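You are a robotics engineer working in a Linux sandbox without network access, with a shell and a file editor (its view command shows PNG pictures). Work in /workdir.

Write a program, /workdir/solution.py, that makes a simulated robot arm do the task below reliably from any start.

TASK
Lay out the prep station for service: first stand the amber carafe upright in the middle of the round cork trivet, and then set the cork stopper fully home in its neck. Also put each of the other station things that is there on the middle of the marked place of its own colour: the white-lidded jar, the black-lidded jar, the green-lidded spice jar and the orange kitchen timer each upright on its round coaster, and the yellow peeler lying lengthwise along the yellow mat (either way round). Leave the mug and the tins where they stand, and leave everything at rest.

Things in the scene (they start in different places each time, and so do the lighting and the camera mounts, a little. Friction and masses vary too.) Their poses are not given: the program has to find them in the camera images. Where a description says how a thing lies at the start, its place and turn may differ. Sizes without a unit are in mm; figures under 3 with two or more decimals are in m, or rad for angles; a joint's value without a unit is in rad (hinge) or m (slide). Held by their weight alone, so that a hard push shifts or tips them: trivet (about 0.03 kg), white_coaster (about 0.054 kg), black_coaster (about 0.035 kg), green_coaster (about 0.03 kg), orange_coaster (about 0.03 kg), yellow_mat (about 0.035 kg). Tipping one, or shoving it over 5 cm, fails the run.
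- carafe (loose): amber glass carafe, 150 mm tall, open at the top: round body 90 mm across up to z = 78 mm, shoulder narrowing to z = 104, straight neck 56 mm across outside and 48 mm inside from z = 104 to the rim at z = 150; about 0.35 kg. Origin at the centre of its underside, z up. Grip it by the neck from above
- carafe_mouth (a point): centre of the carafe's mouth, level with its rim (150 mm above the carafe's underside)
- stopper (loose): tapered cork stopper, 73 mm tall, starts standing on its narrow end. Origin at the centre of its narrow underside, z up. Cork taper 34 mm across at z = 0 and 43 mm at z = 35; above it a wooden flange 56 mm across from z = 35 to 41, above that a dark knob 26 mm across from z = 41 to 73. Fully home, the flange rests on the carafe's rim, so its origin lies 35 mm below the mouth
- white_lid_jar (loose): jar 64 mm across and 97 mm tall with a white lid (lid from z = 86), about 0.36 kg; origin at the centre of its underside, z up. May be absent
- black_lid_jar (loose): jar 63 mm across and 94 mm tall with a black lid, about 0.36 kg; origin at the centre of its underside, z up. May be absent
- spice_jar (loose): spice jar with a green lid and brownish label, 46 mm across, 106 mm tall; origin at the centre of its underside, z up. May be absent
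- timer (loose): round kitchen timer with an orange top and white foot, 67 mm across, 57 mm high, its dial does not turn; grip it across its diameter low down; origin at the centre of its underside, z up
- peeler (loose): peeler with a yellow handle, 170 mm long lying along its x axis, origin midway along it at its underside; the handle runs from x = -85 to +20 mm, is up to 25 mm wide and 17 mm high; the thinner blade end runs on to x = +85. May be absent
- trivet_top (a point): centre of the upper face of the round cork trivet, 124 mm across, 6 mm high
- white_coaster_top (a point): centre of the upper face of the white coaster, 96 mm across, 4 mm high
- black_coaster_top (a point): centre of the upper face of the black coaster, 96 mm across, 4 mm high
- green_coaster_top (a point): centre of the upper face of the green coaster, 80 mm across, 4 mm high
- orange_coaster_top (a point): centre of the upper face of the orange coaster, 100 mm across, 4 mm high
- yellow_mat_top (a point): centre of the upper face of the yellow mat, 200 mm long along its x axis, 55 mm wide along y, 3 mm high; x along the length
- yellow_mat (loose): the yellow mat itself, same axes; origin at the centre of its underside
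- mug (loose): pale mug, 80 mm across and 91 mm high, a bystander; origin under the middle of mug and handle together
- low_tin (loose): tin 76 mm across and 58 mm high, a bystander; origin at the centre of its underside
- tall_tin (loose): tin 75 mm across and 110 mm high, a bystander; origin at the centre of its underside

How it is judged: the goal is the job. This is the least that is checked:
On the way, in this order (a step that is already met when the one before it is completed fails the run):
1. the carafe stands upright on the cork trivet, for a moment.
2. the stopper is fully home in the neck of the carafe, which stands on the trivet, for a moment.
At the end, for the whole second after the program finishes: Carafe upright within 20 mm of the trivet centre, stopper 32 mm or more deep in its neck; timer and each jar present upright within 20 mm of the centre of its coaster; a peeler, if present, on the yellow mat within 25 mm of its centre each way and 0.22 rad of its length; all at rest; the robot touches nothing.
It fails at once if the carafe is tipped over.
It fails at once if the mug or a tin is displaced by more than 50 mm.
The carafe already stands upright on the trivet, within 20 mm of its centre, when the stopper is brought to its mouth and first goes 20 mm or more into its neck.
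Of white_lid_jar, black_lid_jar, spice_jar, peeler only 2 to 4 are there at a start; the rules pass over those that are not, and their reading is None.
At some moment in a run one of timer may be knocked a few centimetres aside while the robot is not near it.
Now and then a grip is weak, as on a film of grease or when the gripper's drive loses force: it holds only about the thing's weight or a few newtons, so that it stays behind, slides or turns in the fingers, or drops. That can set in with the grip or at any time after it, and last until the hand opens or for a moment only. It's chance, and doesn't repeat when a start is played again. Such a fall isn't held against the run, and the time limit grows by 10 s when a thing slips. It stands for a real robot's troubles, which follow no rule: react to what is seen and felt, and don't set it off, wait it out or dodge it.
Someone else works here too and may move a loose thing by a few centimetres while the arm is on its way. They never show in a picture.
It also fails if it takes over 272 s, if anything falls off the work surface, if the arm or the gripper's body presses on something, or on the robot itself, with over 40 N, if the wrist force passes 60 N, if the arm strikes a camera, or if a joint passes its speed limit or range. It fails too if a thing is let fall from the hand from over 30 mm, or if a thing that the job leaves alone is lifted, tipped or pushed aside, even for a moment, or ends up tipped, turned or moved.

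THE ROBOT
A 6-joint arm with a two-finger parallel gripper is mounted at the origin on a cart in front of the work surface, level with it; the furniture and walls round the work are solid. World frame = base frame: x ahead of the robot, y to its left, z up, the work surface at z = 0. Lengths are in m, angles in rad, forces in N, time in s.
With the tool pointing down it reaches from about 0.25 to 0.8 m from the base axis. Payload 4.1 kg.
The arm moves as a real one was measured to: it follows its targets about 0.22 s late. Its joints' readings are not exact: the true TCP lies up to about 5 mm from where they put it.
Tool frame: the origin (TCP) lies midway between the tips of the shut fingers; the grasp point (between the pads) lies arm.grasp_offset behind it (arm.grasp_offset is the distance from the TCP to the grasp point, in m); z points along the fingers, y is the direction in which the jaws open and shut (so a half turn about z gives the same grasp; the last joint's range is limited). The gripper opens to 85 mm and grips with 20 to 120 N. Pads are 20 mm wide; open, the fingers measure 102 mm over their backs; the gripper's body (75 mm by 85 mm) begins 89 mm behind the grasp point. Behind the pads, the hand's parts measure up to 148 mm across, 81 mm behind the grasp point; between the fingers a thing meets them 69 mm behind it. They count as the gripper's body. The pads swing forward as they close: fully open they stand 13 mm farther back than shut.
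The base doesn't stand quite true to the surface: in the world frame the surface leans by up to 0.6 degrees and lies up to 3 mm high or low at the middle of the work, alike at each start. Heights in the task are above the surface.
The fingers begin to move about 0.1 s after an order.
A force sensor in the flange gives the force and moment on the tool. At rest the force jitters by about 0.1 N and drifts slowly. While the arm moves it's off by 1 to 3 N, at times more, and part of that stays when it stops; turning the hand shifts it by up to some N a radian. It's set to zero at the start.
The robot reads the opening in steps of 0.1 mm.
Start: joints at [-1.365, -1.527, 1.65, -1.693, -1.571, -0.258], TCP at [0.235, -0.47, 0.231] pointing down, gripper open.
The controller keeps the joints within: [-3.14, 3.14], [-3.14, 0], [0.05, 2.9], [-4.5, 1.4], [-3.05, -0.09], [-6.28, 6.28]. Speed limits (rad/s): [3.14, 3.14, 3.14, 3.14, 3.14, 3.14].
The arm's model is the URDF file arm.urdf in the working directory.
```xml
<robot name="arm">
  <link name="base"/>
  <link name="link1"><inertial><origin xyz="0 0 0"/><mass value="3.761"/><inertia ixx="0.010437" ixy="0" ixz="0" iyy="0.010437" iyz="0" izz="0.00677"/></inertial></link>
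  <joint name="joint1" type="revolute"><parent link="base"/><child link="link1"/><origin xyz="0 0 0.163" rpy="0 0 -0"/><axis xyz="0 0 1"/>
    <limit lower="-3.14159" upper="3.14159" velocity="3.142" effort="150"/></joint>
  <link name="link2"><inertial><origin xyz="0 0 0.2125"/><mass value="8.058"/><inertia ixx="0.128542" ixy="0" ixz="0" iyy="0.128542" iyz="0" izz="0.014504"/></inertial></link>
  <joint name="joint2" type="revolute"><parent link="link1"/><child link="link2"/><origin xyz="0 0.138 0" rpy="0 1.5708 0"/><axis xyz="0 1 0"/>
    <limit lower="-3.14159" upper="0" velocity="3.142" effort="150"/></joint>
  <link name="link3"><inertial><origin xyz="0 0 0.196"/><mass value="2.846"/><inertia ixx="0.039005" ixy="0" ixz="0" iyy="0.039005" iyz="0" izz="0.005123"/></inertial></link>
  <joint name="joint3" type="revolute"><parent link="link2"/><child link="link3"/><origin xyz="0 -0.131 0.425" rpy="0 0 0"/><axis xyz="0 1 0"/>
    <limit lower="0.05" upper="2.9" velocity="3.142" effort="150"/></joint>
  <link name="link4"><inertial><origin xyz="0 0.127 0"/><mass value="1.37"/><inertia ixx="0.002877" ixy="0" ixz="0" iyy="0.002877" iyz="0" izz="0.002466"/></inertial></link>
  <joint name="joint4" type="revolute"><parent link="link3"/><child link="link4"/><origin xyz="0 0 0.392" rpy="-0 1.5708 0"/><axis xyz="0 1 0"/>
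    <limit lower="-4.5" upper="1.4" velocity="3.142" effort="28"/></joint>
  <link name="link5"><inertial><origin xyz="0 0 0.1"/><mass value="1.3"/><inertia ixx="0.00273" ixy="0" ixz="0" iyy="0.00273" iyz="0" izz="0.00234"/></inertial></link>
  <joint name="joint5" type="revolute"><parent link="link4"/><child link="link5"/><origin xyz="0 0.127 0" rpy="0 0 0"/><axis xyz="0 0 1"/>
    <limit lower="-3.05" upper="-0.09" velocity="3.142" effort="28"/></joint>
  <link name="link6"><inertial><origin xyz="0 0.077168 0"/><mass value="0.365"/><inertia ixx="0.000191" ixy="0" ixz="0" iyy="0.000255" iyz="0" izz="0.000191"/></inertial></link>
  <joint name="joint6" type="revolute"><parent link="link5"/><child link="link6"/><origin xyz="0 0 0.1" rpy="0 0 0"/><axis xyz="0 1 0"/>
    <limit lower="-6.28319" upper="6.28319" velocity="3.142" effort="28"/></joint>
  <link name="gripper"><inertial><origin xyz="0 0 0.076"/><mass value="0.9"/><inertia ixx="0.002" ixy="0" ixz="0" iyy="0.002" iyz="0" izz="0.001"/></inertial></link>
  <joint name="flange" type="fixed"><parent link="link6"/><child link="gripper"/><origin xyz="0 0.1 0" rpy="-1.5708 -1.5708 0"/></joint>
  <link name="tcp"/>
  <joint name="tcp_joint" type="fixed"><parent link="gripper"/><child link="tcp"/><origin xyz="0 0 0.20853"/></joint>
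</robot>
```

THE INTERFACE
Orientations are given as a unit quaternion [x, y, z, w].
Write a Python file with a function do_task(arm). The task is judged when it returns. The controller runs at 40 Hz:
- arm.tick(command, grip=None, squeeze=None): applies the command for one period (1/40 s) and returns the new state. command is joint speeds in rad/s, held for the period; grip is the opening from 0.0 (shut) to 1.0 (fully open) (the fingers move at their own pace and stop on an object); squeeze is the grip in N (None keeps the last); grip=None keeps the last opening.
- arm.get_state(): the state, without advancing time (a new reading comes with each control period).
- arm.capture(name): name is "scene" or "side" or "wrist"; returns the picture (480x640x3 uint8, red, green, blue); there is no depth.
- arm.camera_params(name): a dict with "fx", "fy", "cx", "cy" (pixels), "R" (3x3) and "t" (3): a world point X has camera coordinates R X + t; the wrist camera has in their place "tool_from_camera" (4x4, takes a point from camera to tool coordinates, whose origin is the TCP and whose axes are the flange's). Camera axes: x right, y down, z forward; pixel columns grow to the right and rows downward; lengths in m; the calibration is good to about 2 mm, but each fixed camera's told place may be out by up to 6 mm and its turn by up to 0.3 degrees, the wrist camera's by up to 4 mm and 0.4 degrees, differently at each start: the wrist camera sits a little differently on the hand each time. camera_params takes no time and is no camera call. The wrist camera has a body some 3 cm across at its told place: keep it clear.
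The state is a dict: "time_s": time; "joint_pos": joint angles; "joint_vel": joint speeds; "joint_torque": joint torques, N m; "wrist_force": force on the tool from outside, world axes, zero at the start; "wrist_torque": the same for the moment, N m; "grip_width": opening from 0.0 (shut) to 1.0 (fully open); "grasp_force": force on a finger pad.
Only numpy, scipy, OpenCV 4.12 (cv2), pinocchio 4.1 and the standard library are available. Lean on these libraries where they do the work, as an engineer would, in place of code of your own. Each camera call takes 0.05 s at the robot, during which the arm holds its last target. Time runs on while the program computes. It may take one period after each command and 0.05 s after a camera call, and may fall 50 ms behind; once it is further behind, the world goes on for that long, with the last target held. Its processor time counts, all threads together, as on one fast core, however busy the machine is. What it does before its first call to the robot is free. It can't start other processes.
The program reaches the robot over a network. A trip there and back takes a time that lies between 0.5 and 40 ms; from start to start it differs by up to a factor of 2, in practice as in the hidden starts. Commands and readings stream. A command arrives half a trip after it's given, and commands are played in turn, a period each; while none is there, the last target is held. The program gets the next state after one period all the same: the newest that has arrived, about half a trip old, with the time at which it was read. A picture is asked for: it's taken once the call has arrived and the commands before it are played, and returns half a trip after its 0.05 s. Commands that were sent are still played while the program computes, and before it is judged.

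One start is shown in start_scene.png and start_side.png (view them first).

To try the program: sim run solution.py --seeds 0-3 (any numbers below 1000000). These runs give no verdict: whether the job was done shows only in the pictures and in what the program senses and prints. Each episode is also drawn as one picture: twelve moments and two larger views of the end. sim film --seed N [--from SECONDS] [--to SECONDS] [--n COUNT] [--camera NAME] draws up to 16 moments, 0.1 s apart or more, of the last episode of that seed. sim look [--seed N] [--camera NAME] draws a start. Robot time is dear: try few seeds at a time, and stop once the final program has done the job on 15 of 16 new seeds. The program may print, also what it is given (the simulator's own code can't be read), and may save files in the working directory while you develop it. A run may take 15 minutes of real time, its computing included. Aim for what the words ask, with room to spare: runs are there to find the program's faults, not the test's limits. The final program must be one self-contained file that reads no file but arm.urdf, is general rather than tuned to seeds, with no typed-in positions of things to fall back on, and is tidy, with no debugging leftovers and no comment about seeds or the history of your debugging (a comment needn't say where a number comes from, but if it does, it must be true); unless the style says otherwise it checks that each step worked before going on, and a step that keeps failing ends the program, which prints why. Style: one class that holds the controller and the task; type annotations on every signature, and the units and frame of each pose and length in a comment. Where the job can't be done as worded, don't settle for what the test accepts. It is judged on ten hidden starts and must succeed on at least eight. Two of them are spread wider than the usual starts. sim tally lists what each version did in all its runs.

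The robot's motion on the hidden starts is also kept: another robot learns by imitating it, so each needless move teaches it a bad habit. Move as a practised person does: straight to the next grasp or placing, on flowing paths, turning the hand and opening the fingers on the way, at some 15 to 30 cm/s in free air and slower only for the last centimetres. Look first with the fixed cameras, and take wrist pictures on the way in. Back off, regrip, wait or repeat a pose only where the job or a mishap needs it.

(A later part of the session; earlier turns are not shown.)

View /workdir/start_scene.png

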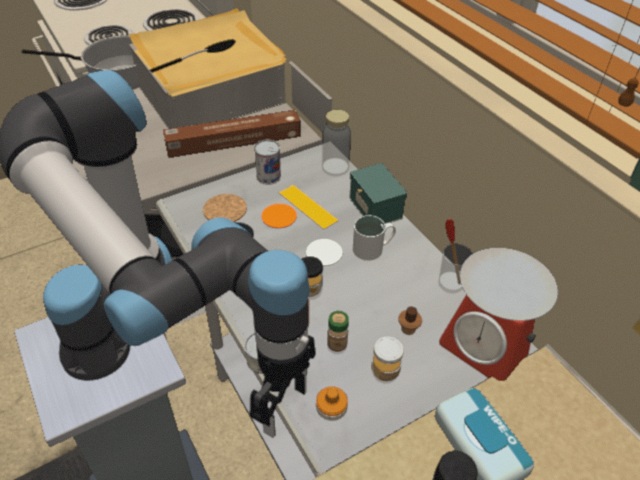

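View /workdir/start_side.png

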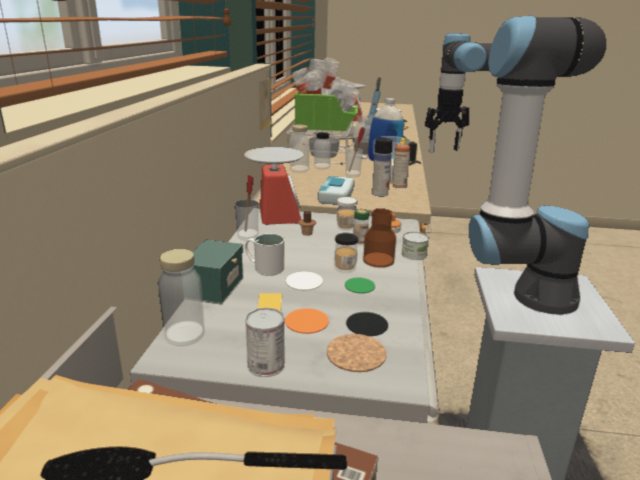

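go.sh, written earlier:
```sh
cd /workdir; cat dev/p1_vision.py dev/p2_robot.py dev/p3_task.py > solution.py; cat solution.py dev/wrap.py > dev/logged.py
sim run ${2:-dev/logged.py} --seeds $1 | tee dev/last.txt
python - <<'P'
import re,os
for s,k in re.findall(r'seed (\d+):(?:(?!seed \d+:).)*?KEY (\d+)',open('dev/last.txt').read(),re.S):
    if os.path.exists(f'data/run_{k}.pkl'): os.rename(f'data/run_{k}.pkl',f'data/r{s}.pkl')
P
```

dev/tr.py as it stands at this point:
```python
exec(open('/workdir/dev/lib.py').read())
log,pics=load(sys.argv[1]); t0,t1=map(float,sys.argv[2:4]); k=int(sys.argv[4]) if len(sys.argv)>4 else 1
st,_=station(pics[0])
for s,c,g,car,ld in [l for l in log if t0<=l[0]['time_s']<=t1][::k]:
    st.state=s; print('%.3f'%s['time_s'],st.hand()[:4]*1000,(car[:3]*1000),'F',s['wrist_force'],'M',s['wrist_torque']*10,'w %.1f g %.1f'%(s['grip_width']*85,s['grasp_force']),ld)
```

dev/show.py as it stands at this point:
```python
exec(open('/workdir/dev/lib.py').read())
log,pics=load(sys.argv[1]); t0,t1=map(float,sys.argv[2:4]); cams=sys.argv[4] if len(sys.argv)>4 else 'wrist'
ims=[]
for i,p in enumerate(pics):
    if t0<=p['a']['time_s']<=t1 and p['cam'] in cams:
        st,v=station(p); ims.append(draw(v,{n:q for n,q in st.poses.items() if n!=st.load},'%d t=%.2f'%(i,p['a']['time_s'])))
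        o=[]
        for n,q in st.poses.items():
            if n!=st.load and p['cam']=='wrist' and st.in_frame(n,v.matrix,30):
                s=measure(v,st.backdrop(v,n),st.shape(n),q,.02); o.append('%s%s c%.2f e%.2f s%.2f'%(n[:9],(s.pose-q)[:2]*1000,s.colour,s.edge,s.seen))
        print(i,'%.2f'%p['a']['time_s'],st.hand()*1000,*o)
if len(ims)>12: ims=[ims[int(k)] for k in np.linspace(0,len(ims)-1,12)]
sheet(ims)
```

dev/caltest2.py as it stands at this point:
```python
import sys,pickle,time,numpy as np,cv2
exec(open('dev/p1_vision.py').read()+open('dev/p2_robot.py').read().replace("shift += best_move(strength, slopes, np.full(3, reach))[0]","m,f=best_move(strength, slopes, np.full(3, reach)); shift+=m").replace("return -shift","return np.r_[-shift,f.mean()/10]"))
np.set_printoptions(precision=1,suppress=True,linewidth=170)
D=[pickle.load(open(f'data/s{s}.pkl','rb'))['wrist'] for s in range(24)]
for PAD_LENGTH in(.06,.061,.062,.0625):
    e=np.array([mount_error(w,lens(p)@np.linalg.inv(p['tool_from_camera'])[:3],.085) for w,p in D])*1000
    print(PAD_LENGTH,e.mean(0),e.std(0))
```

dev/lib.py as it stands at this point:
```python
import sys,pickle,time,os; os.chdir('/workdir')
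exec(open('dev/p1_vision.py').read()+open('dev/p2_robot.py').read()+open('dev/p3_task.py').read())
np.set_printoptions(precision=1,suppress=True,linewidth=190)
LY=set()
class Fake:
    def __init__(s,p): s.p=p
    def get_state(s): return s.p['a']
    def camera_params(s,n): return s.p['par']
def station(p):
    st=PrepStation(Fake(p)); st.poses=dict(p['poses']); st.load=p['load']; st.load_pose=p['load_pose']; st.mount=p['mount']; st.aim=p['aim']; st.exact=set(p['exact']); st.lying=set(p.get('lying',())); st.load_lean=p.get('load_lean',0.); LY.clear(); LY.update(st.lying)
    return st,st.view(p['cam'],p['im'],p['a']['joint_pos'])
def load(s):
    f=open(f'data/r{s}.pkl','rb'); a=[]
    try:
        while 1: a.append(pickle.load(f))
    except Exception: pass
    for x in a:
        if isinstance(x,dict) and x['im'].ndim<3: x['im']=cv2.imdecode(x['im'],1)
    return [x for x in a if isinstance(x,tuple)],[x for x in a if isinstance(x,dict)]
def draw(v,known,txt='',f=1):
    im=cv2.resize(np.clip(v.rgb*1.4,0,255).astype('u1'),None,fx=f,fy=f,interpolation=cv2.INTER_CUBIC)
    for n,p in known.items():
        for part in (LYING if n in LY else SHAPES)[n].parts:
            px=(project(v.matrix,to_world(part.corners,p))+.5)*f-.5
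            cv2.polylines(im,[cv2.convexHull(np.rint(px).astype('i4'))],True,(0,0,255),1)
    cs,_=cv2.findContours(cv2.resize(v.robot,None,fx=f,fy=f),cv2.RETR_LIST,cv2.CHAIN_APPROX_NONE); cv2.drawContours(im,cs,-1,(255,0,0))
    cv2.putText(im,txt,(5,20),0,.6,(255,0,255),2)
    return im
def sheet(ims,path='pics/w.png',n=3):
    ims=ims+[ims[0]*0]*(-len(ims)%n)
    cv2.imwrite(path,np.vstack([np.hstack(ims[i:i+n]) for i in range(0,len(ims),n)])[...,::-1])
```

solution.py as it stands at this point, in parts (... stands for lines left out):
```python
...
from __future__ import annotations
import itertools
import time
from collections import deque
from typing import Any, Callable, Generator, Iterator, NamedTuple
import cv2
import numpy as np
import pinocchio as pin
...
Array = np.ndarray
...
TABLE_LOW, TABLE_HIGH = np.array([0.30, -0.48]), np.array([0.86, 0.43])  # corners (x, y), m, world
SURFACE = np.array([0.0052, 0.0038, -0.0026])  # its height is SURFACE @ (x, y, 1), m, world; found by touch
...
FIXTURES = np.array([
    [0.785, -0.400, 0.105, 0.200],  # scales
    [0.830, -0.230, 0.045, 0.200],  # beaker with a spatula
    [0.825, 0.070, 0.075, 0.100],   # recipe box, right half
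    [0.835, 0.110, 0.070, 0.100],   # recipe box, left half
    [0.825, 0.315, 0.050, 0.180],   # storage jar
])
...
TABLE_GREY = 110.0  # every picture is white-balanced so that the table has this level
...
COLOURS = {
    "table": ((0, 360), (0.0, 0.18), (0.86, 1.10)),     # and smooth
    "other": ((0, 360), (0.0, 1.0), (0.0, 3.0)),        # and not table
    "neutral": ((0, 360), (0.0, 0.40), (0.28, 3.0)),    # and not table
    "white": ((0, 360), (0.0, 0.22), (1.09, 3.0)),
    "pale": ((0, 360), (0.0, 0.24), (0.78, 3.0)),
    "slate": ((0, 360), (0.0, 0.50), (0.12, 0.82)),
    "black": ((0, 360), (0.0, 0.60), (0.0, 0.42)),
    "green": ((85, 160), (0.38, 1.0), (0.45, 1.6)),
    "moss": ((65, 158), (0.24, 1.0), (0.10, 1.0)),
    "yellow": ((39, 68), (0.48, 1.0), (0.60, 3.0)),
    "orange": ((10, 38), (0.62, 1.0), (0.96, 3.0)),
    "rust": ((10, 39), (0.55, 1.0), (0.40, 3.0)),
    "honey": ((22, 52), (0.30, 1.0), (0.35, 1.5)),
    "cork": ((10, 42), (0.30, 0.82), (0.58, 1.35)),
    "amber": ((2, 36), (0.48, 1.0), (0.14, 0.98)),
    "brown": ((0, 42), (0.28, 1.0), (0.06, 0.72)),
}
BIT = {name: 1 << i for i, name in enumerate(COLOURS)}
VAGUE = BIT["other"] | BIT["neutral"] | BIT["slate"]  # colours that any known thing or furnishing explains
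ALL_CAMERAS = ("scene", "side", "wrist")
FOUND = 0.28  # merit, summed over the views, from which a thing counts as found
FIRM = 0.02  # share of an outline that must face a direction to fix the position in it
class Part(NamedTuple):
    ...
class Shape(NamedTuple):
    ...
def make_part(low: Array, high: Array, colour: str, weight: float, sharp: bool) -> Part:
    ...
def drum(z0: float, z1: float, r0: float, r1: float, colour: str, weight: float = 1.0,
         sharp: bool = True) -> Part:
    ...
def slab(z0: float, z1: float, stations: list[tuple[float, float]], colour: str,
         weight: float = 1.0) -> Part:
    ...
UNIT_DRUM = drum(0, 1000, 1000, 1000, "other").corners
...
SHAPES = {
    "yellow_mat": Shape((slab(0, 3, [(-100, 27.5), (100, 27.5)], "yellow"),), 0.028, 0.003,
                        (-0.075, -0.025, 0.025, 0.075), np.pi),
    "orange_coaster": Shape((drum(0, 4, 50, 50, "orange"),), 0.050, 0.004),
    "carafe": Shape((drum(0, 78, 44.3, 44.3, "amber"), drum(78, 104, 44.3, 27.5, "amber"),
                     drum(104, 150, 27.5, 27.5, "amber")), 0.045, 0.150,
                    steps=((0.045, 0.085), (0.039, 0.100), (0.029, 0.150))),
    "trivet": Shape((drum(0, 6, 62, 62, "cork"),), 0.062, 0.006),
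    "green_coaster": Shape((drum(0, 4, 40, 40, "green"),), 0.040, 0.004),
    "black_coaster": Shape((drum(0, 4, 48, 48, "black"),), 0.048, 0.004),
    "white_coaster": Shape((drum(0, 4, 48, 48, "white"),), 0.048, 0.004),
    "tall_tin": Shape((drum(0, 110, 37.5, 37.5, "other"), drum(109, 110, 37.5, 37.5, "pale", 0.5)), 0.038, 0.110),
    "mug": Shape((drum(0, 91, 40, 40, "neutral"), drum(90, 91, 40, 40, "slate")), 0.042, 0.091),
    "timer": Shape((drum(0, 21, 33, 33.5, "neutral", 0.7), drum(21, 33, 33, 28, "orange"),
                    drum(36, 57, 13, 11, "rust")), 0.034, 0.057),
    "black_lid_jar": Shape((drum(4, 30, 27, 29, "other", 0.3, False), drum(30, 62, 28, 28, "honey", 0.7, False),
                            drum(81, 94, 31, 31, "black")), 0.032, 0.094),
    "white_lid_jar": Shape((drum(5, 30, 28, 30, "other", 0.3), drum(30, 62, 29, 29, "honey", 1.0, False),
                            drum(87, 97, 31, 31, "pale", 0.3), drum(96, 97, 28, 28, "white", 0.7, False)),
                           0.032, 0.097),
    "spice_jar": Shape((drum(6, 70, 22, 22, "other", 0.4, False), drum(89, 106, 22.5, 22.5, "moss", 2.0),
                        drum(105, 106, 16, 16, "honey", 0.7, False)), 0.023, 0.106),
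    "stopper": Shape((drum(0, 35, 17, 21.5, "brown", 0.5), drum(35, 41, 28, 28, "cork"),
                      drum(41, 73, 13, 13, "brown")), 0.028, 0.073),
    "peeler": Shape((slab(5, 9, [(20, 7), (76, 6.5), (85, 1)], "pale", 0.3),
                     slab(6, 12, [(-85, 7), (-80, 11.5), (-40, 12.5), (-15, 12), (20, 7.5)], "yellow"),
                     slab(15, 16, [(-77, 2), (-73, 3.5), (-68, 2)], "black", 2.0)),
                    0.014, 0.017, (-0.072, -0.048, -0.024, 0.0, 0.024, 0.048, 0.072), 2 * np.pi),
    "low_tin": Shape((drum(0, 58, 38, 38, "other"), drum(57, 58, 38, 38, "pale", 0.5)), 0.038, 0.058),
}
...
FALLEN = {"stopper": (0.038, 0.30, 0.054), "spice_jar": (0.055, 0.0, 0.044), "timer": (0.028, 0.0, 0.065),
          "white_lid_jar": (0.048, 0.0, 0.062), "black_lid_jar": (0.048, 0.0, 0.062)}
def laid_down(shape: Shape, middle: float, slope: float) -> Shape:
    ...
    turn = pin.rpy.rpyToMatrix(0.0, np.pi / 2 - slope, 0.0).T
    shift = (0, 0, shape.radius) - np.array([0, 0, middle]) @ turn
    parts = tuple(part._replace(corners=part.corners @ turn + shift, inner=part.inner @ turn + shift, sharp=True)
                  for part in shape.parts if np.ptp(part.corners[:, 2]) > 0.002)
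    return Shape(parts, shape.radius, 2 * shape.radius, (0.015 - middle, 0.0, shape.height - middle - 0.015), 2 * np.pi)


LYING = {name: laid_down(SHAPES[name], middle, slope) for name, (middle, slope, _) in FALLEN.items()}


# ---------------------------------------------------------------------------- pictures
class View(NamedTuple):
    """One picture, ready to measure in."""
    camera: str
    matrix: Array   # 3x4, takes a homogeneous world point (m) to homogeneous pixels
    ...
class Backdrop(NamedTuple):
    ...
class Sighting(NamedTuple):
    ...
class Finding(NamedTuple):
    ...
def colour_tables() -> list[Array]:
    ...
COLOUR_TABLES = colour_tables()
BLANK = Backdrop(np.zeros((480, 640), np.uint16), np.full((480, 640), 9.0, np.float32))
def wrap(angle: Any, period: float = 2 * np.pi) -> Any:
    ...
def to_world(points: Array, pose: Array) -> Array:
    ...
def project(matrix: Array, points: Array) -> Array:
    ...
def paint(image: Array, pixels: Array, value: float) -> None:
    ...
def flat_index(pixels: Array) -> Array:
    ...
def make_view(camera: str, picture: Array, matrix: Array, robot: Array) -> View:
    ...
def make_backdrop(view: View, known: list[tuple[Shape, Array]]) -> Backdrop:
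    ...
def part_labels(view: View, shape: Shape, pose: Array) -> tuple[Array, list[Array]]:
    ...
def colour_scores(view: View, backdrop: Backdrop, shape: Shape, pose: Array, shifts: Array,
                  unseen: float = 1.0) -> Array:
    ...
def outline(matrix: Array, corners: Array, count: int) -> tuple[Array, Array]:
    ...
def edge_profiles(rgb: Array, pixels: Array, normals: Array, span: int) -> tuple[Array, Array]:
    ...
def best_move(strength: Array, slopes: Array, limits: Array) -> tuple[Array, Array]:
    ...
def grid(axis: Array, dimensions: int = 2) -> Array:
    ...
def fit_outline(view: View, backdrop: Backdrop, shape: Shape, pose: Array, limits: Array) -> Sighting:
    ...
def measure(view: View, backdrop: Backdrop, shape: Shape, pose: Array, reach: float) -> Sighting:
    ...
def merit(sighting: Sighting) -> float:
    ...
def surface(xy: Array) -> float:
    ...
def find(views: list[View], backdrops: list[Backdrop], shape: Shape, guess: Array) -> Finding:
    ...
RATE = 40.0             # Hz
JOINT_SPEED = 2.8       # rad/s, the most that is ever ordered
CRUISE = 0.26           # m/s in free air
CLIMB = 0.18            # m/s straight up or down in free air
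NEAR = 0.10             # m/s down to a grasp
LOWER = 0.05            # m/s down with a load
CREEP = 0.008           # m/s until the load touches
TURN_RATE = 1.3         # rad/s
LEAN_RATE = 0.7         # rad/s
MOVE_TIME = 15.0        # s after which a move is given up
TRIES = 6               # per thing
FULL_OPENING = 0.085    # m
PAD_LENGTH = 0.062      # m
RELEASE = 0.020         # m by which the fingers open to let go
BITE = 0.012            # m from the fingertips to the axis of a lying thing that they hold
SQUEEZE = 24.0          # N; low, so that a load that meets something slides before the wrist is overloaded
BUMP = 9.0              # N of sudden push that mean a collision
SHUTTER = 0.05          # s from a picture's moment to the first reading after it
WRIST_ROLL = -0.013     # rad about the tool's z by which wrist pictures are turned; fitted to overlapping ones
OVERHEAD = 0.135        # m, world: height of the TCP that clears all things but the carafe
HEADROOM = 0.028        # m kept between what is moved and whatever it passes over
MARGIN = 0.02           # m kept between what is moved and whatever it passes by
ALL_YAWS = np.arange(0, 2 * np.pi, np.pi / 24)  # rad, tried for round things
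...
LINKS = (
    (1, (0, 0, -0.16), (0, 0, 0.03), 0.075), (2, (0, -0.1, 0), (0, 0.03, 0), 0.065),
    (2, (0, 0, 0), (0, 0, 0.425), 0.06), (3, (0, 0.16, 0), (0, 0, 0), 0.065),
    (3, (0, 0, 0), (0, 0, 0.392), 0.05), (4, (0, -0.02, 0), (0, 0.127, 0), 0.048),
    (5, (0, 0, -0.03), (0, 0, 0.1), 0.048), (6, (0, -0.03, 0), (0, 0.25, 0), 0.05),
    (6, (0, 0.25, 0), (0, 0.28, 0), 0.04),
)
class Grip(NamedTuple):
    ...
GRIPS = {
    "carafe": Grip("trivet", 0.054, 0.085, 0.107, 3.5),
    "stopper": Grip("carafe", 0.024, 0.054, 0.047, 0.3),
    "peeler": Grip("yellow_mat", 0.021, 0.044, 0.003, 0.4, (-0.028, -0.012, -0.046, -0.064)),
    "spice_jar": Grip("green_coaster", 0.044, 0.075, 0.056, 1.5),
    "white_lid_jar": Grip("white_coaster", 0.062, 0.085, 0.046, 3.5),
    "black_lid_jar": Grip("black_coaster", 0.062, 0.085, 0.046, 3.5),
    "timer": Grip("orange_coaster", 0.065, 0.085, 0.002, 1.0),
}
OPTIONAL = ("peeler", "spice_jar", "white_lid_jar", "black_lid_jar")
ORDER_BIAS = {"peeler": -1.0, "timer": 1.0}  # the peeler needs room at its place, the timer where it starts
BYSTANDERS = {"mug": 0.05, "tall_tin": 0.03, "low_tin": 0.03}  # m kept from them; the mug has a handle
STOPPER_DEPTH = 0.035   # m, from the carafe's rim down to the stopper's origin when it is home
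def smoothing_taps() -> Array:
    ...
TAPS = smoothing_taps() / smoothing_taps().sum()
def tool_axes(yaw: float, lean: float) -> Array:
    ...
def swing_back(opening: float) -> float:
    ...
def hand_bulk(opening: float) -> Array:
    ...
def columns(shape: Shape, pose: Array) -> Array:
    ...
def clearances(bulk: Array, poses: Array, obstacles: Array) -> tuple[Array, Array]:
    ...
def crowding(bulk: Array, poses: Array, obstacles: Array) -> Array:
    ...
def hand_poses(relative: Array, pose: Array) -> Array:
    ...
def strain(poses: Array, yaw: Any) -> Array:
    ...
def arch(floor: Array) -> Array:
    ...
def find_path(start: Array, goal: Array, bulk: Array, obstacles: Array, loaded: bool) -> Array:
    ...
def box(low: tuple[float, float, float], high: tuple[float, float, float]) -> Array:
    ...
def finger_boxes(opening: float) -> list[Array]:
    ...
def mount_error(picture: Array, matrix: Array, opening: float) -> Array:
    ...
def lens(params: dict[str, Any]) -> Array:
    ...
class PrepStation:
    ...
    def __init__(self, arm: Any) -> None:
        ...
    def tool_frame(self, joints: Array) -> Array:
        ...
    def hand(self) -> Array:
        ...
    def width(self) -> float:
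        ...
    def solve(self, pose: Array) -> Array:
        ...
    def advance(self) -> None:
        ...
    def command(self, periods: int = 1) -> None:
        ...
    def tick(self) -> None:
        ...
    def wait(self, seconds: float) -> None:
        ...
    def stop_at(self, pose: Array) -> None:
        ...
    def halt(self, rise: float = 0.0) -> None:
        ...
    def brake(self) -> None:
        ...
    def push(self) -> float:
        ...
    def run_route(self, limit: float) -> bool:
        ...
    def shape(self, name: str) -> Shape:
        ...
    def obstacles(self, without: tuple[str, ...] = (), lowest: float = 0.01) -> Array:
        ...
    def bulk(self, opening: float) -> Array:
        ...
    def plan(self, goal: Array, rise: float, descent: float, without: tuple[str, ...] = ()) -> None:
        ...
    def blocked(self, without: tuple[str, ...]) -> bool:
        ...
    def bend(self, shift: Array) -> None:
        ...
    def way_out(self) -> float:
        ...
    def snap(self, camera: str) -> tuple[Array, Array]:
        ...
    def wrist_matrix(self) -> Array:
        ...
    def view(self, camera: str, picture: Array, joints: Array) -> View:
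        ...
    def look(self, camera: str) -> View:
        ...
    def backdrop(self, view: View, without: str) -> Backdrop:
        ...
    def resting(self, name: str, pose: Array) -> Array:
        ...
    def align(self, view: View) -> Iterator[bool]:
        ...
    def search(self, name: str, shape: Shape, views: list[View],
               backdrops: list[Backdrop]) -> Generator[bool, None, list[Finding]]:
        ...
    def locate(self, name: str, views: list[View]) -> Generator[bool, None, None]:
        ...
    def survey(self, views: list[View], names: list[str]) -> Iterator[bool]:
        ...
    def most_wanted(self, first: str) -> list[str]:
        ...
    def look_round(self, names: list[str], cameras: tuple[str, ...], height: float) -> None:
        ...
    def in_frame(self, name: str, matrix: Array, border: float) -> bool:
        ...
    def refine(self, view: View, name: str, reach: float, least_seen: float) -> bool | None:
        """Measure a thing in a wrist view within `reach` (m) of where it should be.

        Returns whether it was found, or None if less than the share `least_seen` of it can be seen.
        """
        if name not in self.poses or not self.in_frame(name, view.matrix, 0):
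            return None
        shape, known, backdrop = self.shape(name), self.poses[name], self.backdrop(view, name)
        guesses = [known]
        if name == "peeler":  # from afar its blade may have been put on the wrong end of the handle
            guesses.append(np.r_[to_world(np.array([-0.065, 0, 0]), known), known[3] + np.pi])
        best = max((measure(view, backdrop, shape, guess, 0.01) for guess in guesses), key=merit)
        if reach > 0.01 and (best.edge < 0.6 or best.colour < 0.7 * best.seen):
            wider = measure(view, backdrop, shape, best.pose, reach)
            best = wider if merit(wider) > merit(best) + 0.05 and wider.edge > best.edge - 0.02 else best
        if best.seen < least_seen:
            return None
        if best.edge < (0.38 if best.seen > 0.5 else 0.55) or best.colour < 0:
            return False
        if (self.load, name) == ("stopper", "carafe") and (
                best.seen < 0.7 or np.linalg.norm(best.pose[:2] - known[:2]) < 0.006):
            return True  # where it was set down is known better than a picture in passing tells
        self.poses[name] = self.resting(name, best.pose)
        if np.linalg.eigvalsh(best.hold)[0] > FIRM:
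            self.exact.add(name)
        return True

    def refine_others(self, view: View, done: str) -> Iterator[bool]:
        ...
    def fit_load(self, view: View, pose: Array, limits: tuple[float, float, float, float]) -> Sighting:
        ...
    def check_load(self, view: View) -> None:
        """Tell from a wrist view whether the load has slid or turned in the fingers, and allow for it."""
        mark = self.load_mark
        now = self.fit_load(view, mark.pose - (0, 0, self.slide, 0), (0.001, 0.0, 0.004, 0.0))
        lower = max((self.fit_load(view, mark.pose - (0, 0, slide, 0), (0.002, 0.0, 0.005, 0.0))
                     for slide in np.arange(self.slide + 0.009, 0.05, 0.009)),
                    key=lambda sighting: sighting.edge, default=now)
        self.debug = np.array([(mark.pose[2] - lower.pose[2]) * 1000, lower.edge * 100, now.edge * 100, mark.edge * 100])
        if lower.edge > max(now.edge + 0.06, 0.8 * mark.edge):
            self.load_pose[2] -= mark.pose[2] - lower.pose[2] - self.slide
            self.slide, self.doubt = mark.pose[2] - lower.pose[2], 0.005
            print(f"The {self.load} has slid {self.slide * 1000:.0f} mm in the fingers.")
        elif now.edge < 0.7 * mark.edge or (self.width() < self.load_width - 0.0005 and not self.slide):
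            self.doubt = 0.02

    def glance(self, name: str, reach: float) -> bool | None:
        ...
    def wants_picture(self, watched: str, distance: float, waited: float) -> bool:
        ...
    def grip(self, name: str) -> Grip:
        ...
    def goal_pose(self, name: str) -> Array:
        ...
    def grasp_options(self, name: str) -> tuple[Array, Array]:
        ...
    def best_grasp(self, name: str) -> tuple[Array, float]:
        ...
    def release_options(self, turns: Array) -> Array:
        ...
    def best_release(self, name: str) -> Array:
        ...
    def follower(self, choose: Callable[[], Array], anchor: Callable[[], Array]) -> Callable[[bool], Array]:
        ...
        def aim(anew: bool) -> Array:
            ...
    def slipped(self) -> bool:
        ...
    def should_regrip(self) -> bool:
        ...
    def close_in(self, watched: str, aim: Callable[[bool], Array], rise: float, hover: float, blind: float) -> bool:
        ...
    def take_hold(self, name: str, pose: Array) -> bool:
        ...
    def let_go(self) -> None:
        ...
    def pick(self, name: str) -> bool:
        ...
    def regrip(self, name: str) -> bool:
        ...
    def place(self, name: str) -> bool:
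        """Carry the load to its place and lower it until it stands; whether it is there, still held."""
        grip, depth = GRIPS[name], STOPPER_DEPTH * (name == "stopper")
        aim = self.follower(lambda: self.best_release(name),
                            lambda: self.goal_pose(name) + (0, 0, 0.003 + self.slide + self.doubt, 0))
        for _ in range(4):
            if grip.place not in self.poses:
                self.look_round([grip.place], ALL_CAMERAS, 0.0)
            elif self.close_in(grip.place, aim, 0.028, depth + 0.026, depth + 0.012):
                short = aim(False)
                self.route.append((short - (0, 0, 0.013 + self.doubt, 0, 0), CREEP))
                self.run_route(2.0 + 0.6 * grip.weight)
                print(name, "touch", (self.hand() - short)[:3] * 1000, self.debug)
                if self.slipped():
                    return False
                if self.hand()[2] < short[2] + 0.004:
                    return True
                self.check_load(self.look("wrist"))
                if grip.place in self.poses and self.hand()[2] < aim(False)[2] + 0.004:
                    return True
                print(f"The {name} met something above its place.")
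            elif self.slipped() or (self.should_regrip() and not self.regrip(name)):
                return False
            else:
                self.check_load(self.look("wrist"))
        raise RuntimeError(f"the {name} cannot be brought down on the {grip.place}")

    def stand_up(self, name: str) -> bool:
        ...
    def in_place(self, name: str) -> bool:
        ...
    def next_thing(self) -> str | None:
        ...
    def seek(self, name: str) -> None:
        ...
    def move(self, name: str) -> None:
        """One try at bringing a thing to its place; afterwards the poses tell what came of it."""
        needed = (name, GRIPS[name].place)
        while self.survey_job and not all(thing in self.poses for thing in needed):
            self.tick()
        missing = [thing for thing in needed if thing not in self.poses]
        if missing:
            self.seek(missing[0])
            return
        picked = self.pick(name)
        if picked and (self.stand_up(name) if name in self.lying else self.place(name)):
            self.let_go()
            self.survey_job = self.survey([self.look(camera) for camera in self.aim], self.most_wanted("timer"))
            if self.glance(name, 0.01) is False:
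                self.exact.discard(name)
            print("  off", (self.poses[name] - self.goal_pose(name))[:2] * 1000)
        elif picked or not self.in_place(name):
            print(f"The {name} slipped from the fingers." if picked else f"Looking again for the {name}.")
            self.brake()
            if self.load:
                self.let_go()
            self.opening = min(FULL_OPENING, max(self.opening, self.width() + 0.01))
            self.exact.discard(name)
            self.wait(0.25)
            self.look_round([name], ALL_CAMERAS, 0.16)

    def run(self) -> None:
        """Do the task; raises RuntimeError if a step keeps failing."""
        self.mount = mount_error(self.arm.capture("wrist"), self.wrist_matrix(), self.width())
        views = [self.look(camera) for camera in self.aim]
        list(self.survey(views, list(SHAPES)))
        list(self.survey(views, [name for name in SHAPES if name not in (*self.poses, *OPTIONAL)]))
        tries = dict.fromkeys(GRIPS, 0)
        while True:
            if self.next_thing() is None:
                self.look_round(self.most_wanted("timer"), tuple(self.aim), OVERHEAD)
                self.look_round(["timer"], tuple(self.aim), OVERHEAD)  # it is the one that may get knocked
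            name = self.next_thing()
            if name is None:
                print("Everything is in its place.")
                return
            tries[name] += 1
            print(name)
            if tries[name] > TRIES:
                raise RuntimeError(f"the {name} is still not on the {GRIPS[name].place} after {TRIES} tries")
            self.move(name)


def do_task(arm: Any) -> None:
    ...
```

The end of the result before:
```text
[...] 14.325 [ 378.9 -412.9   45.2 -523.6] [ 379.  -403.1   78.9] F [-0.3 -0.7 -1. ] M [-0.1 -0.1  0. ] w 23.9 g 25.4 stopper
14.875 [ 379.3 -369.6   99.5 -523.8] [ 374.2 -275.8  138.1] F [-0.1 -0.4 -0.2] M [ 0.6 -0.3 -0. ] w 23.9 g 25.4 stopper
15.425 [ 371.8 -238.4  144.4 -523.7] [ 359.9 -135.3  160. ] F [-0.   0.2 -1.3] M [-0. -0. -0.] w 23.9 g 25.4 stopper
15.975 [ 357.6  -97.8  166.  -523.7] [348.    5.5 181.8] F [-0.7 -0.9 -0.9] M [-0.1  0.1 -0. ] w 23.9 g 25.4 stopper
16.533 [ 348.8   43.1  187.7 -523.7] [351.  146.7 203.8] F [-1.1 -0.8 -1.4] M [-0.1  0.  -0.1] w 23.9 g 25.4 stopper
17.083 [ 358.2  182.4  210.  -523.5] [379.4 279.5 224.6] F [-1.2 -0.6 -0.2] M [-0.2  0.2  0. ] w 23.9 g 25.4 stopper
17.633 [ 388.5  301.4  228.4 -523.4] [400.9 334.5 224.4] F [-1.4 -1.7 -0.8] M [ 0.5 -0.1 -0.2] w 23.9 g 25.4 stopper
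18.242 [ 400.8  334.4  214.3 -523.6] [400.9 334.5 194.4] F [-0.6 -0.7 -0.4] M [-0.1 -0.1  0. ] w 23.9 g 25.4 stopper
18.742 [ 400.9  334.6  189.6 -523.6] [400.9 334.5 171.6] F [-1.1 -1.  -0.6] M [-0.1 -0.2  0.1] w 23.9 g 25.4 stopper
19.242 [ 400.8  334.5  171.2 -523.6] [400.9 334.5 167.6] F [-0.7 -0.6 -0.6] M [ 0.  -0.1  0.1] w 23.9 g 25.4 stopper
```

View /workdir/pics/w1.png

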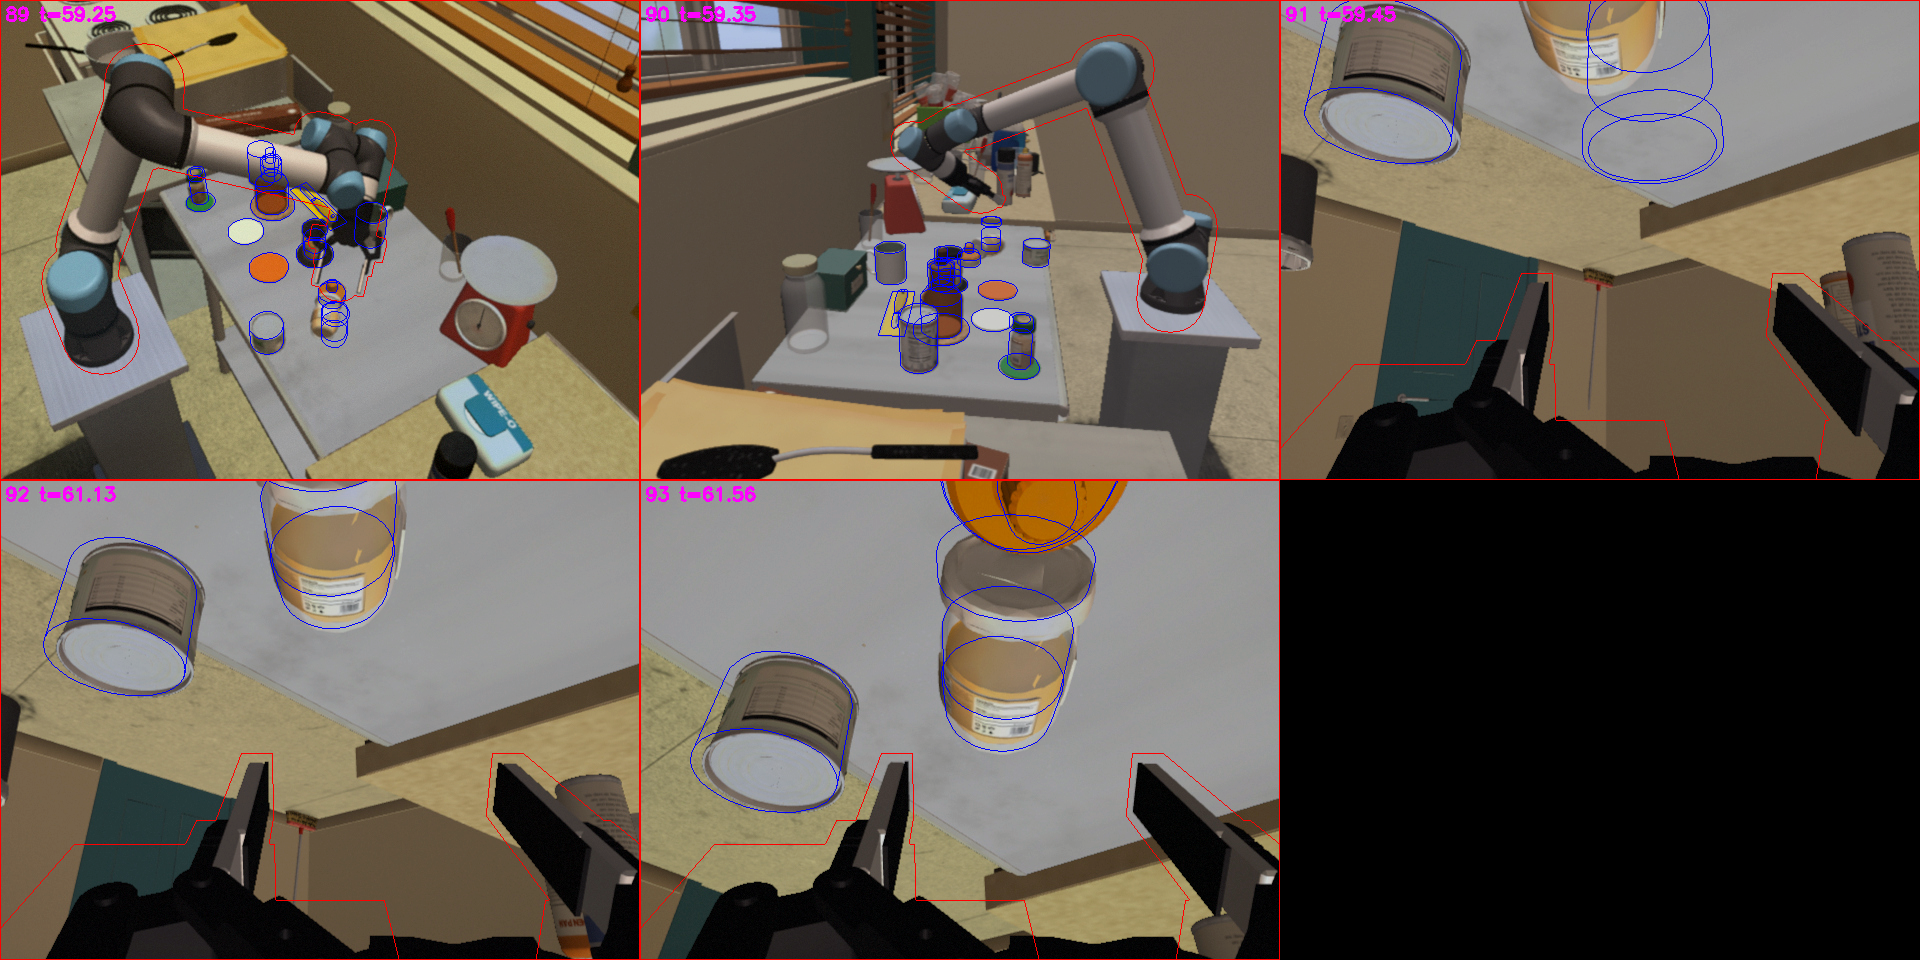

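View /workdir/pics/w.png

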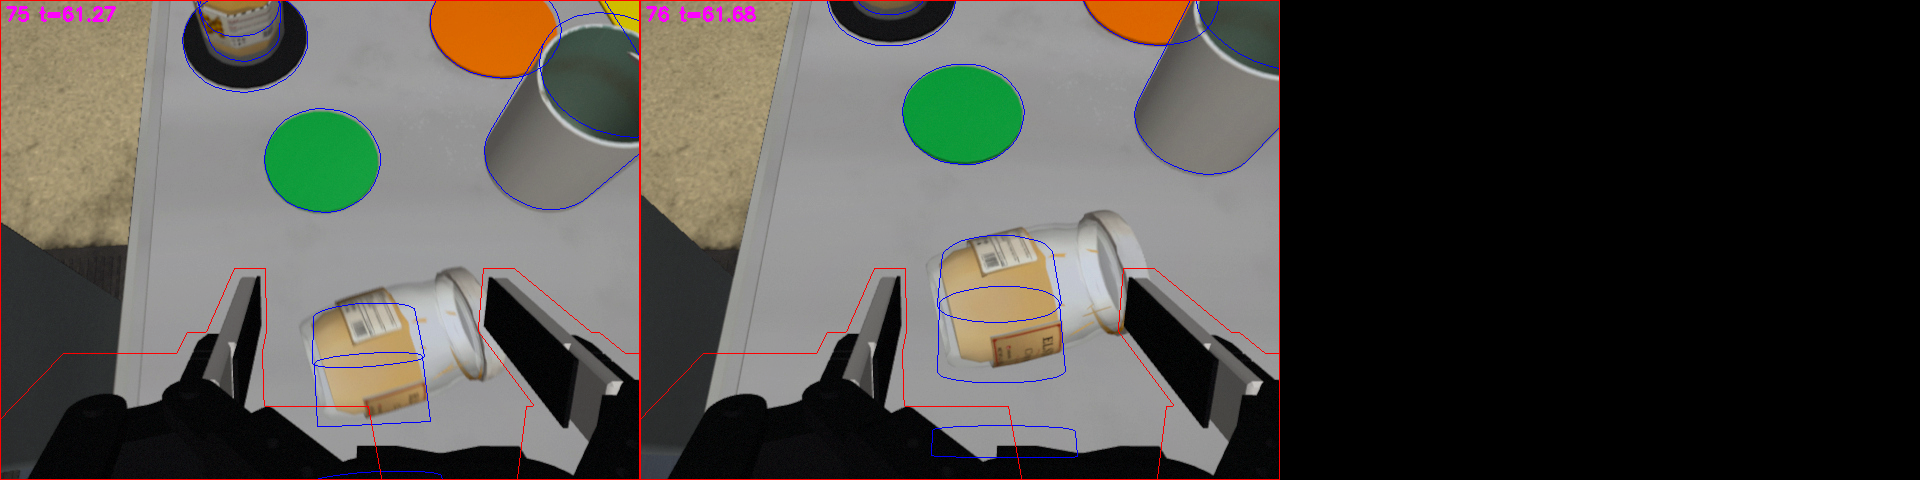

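```bash
cd /workdir && cp data/r31.pkl data/rL31.pkl; cp data/r33.pkl data/rL33.pkl; cp data/r32.pkl data/rL32.pkl; cat > dev/ly.py <<'P'
exec(open('/workdir/dev/lib.py').read())
def jar(top,lid,w=1.0,neck=0.5):
    return laid_down(Shape((drum(7,56,29,30,"honey"),drum(58,top-12,29,27,"neutral",neck),drum(top-11,top,31,31,lid,w)),0.032,top/1000),0.048,0)
for label,mod in (('old',None),('new',(1.0,0.5)),('new2',(1.5,1.0))):
  if mod: LYING['white_lid_jar']=jar(97,'neutral',*mod); LYING['black_lid_jar']=jar(94,'black',*mod)
  ims=[]
  for sd,n,t0,t1 in (('L31','white_lid_jar',58,66),('L33','white_lid_jar',30,32),('L33','white_lid_jar',62,66),('L33','black_lid_jar',41,46)):
    log,pics=load(sd); pp=[p for p in pics if t0<p['a']['time_s']<t1]
    i=[k for k,p in enumerate(pp) if p['cam']=='scene'][0]
    st,_=station(pp[i]); st.exact.discard(n); st.present.add(n); st.lying.discard(n)
    vs=[station(p)[1] for p in pp[i:i+3]]
    list(st.locate(n,vs)); o=[]
    LY.clear(); LY.update(st.lying)
    ims.append(draw(vs[0],{n:st.poses[n]}))
    for p in [p for p in pp[i+2:] if p['cam']=='wrist'][:3]:
        v=station(p)[1]; r=st.refine(v,n,0.055,0.4); s=measure(v,st.backdrop(v,n),st.shape(n),st.poses[n],.01); o.append('%s c%.2f e%.2f'%(r,s.colour,s.edge))
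    LY.clear(); LY.update(st.lying)
    ims.append(draw(v,{n:st.poses[n]}))
    print(label,sd,n,n in st.lying,st.poses[n]*1000,o)
  sheet(ims,f'pics/w_{label}.png',4)
P
python dev/ly.py
```

View /workdir/pics/w_new.png

```text
old L31 white_lid_jar True [ 444.5 -257.    -1.3 4334.4] ['False c0.53 e0.26', 'False c0.75 e0.26', 'False c0.76 e0.26']
old L33 white_lid_jar True [ 442.5  -61.8   -0.5 5093.7] ['False c0.34 e0.19']
old L33 white_lid_jar True [ 445.2  -65.    -0.5 4923.5] ['False c0.70 e0.27', 'False c0.66 e0.28', 'False c0.67 e0.27']
old L33 black_lid_jar True [ 582.6 -177.4   -0.2 1205.2] ['True c0.31 e0.42', 'True c0.47 e0.43', 'True c0.93 e0.49']
new L31 white_lid_jar True [ 469.9 -217.    -1.   896.4] ['None c0.18 e0.54', 'False c0.33 e0.40', 'False c0.60 e0.32']
new L33 white_lid_jar True [457.1 -45.2  -0.4 324.8] ['None c0.14 e0.42']
new L33 white_lid_jar True [459.2 -45.3  -0.4 258.6] ['False c0.75 e0.33', 'False c0.75 e0.32', 'False c0.64 e0.35']
new L33 black_lid_jar True [ 580.7 -177.1   -0.3 1162.1] ['None c0.25 e0.40', 'True c0.32 e0.39', 'True c0.71 e0.51']
new2 L31 white_lid_jar True [ 470.2 -216.4   -1.   832.4] ['None c0.14 e0.54', 'False c0.28 e0.41', 'False c0.65 e0.35']
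new2 L33 white_lid_jar True [457.2 -44.7  -0.4 324.8] ['None c0.09 e0.44']
new2 L33 white_lid_jar True [458.5 -44.   -0.4 258.6] ['False c0.83 e0.34', 'False c0.81 e0.31', 'False c0.59 e0.33']
new2 L33 black_lid_jar True [ 581.9 -177.8   -0.2 1192.9] ['False c0.25 e0.34', 'True c0.39 e0.38', 'True c0.75 e0.50']
```

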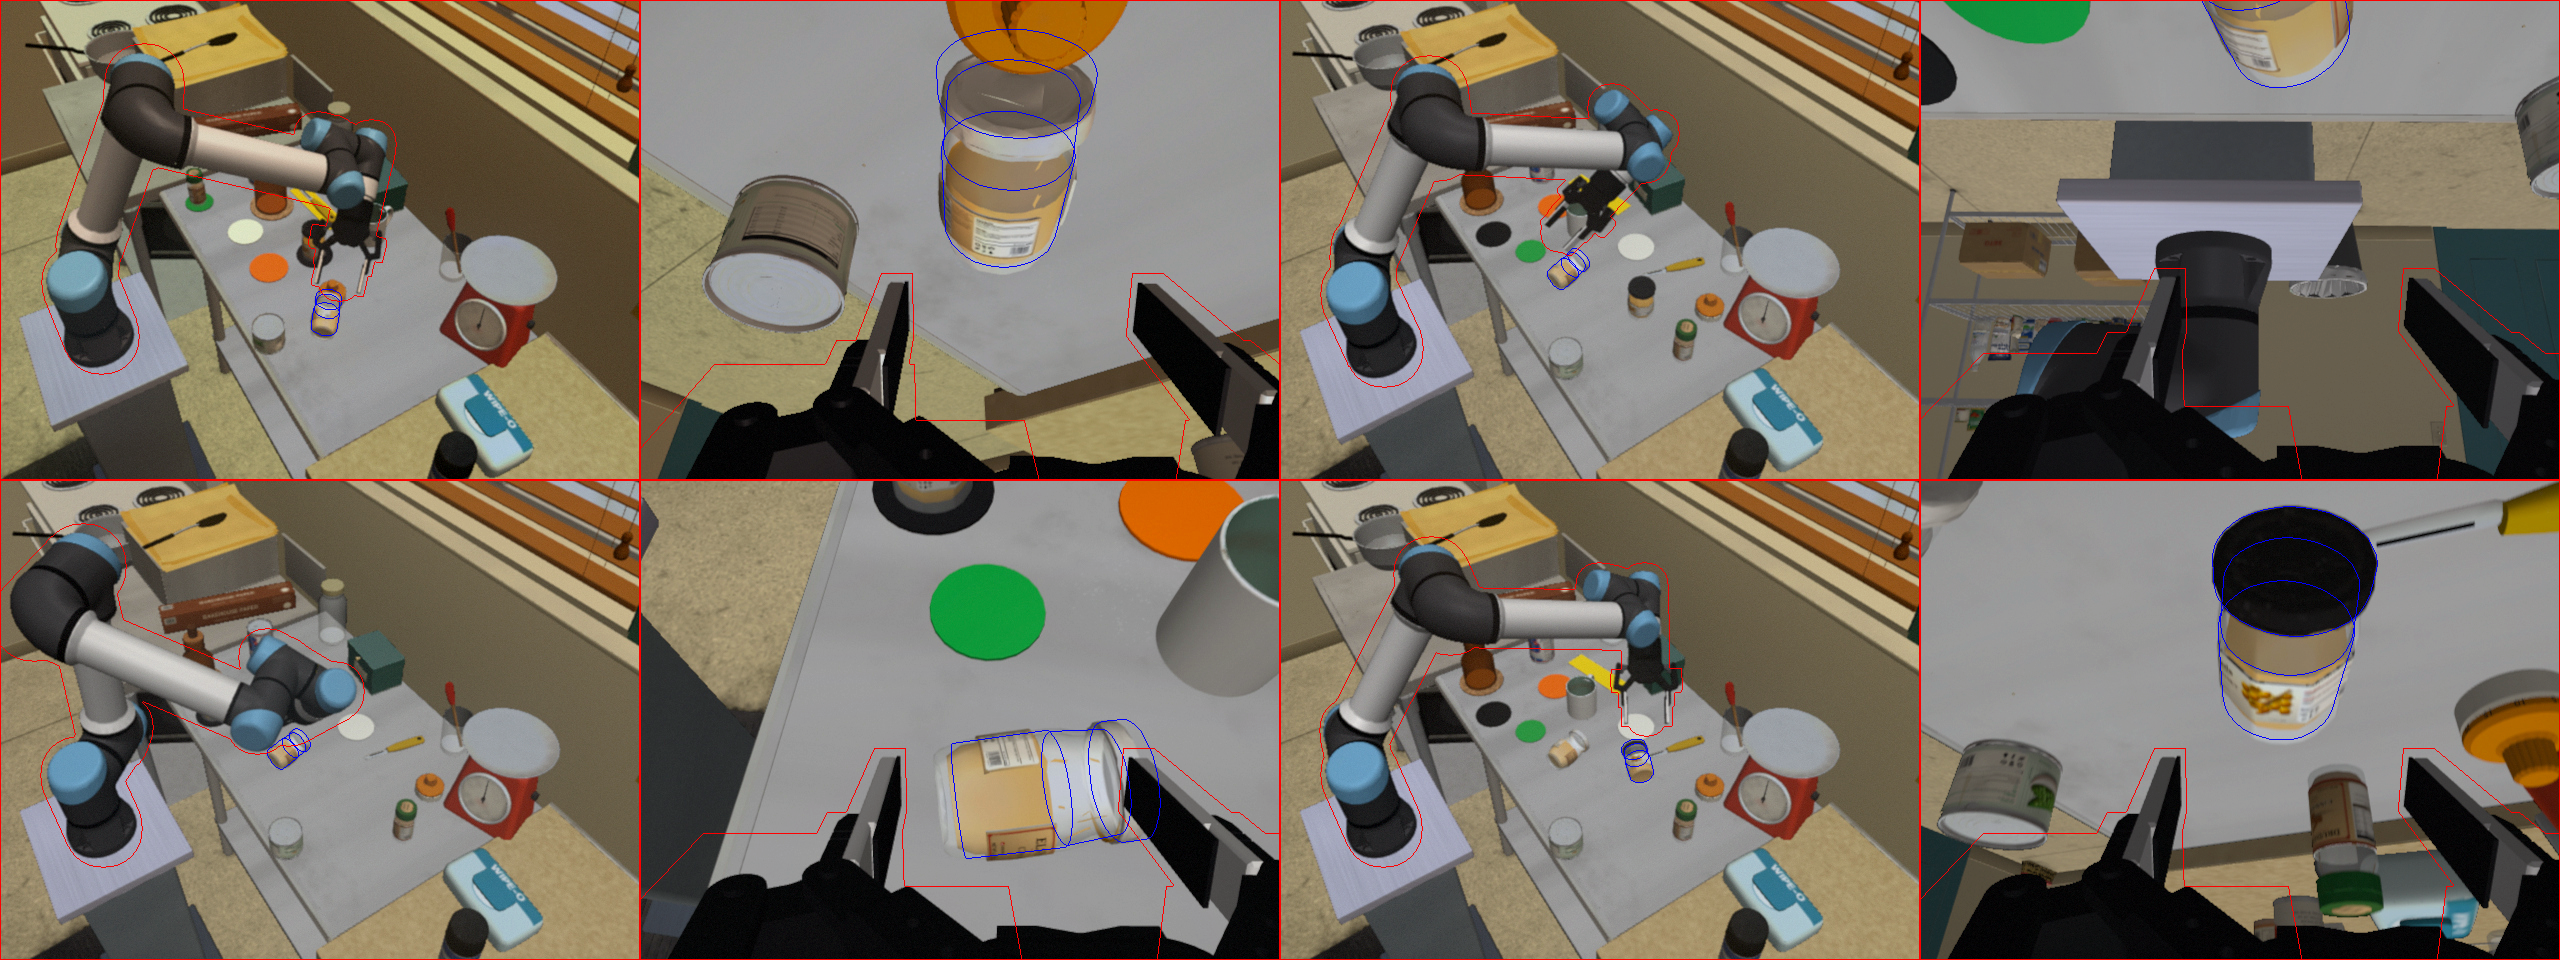

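```bash
cd /workdir && python - <<'P'
p='dev/p1_vision.py'; s=open(p).read()
s=s.replace('''LYING = {name: laid_down(SHAPES[name], middle, slope) for name, (middle, slope, _) in FALLEN.items()}
''','''# From the side, the two glass jars show a label, a clear neck and a lid.
SIDE_ON = {name: SHAPES[name]._replace(parts=(drum(7, 56, 29, 30, "honey"), drum(58, top - 12, 29, 27, "neutral", 0.5),
                                              drum(top - 11, top, 31, 31, lid)))
           for name, top, lid in (("white_lid_jar", 97, "neutral"), ("black_lid_jar", 94, "black"))}
LYING = {name: laid_down(SIDE_ON.get(name, SHAPES[name]), middle, slope) for name, (middle, slope, _) in FALLEN.items()}
''')
open(p,'w').write(s)
p='dev/p3_task.py'; s=open(p).read()
s=s.replace('''        if best.edge < (0.38 if best.seen > 0.5 else 0.55) or best.colour < 0:
''','''        least_edge = 0.55 if best.seen < 0.5 else 0.28 if name in self.lying else 0.38
        if best.edge < least_edge or best.colour < 0:
''')
import re
for pat in ('        self.debug = ','                print(name, "touch"','            print("  off"','            print(name)\n'):
    i=s.index(pat); j=s.index('\n',i); s=s[:i]+s[j+1:]
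open(p,'w').write(s)
P
cat >> dev/wrap.py <<'P'
_move=PrepStation.move
def _mv(self,name):
    print(name); _move(self,name)
PrepStation.move=_mv
P
cat dev/p1_vision.py dev/p2_robot.py dev/p3_task.py > solution.py
grep -n 'print\|debug' solution.py; awk 'length>120{print FILENAME": "FNR": "length}' solution.py; wc -l solution.py
python -m pyflakes solution.py 2>&1 | head
python - <<'P'
import ast,re
s=open('/workdir/solution.py').read(); t=ast.parse(s)
for n in ast.walk(t):
    if isinstance(n,ast.FunctionDef):
        if n.returns is None or any(a.annotation is None and a.arg!='self' for a in n.args.args): print('annot',n.name)
        if len(re.findall(r'\b'+n.name+r'\b',s))<2: print('unused',n.name)
for n in t.body:
    if isinstance(n,ast.Assign):
        for x in ast.walk(n.targets[0]):
            if isinstance(x,ast.Name) and len(re.findall(r'\b'+x.id+r'\b',s))<2: print('unused',x.id)
for c in re.findall(r'^    "(\w+)": \(\(',s,re.M):
    if s.count('"'+c+'"')<2: print('colour',c)
P
sed -i "s/^LAY=.*/LAY=('white_lid_jar',)/" dev/lay.py
cat dev/p1_vision.py dev/p2_robot.py dev/p3_task.py dev/wrap.py dev/lay.py > dev/laid.py; bash dev/go.sh 33,31 dev/laid.py
```

```text
1107:            print(f"The {self.load} has slid {self.slide * 1000:.0f} mm in the fingers.")
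1273:            print(f"The fingers closed to {self.width() * 1000:.0f} mm, so not on the {name}.")
1311:                print(f"The hand met something on its way to the {name}.")
1317:        print(f"The grip on the {name} is weak: gripping it again.")
1349:                print(f"The {name} met something above its place.")
1396:        print(f"The {name} is not in sight: looking for it.")
1418:            print(f"The {name} slipped from the fingers." if picked else f"Looking again for the {name}.")
1440:                print("Everything is in its place.")
1449:    """Lay out the prep station, or print why that could not be done."""
1453:        print(f"Stopped: {reason}.")
solution.py: 645: 121
solution.py: 1146: 121
1453 solution.py
unused do_task
unused __init__
seed 33: stopped at 75.85 s: the arm or the gripper's body pressed on something with over 40 N (gripper body on scale_c2) (75.85 s, 1.04 s of it while the program computed)
  peaks (forces smoothed over 0.04 s; joint_speed as a share of its limit): {'wrist_N': 58.8, 'joint_speed': 0.56}; upsets: ['carafe was moved 18 mm at 3.3 s', 'timer knocked at 11.0 s']
  printed:
    KEY 48896225
    1.2 carafe
    8.9 stopper
    19.8 white_lid_jar
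    24.2 LAY [420.  -53.8  40.  -23.6 950. ] 0.27713413339020976
    30.0 The white_lid_jar slipped from the fingers.
    32.7 black_lid_jar
    39.9 spice_jar
    48.8 peeler
    56.8 white_lid_jar
    66.6 white_lid_jar
    73.4 timer
    75.8 Looking again for the timer.
seed 31: ran (83.55 s, 0.97 s of it while the program computed)
  peaks (forces smoothed over 0.04 s; joint_speed as a share of its limit): {'wrist_N': 14.51, 'joint_speed': 0.29}; upsets: ['carafe was moved 18 mm at 2.0 s', 'timer knocked at 36.6 s']
  printed:
    KEY 49262538
    1.2 carafe
    8.7 stopper
    16.3 peeler
    24.4 black_lid_jar
    31.7 spice_jar
    40.8 white_lid_jar
    45.9 LAY [ 462.  -266.5   40.   892.7  950. ] 0.34012692741067097
    51.7 The white_lid_jar slipped from the fingers.
    54.4 white_lid_jar
    64.1 white_lid_jar
    71.4 timer
    82.1 Everything is in its place.
    82.1 END {'carafe': [0.0, 0.0], 'stopper': [-0.0, 0.0], 'peeler': [0.0, 0.0], 'spice_jar': [0.0, 1.0], 'white_lid_jar': [1.0, 1.0], 'black_lid_jar': [-0.0, 0.0], 'timer': [0.0, 0.0]}
seed 31 drawn, picture: /workdir/pics/film_86_31.png
seed 33 drawn, picture: /workdir/pics/film_86_33.png
2 run
```

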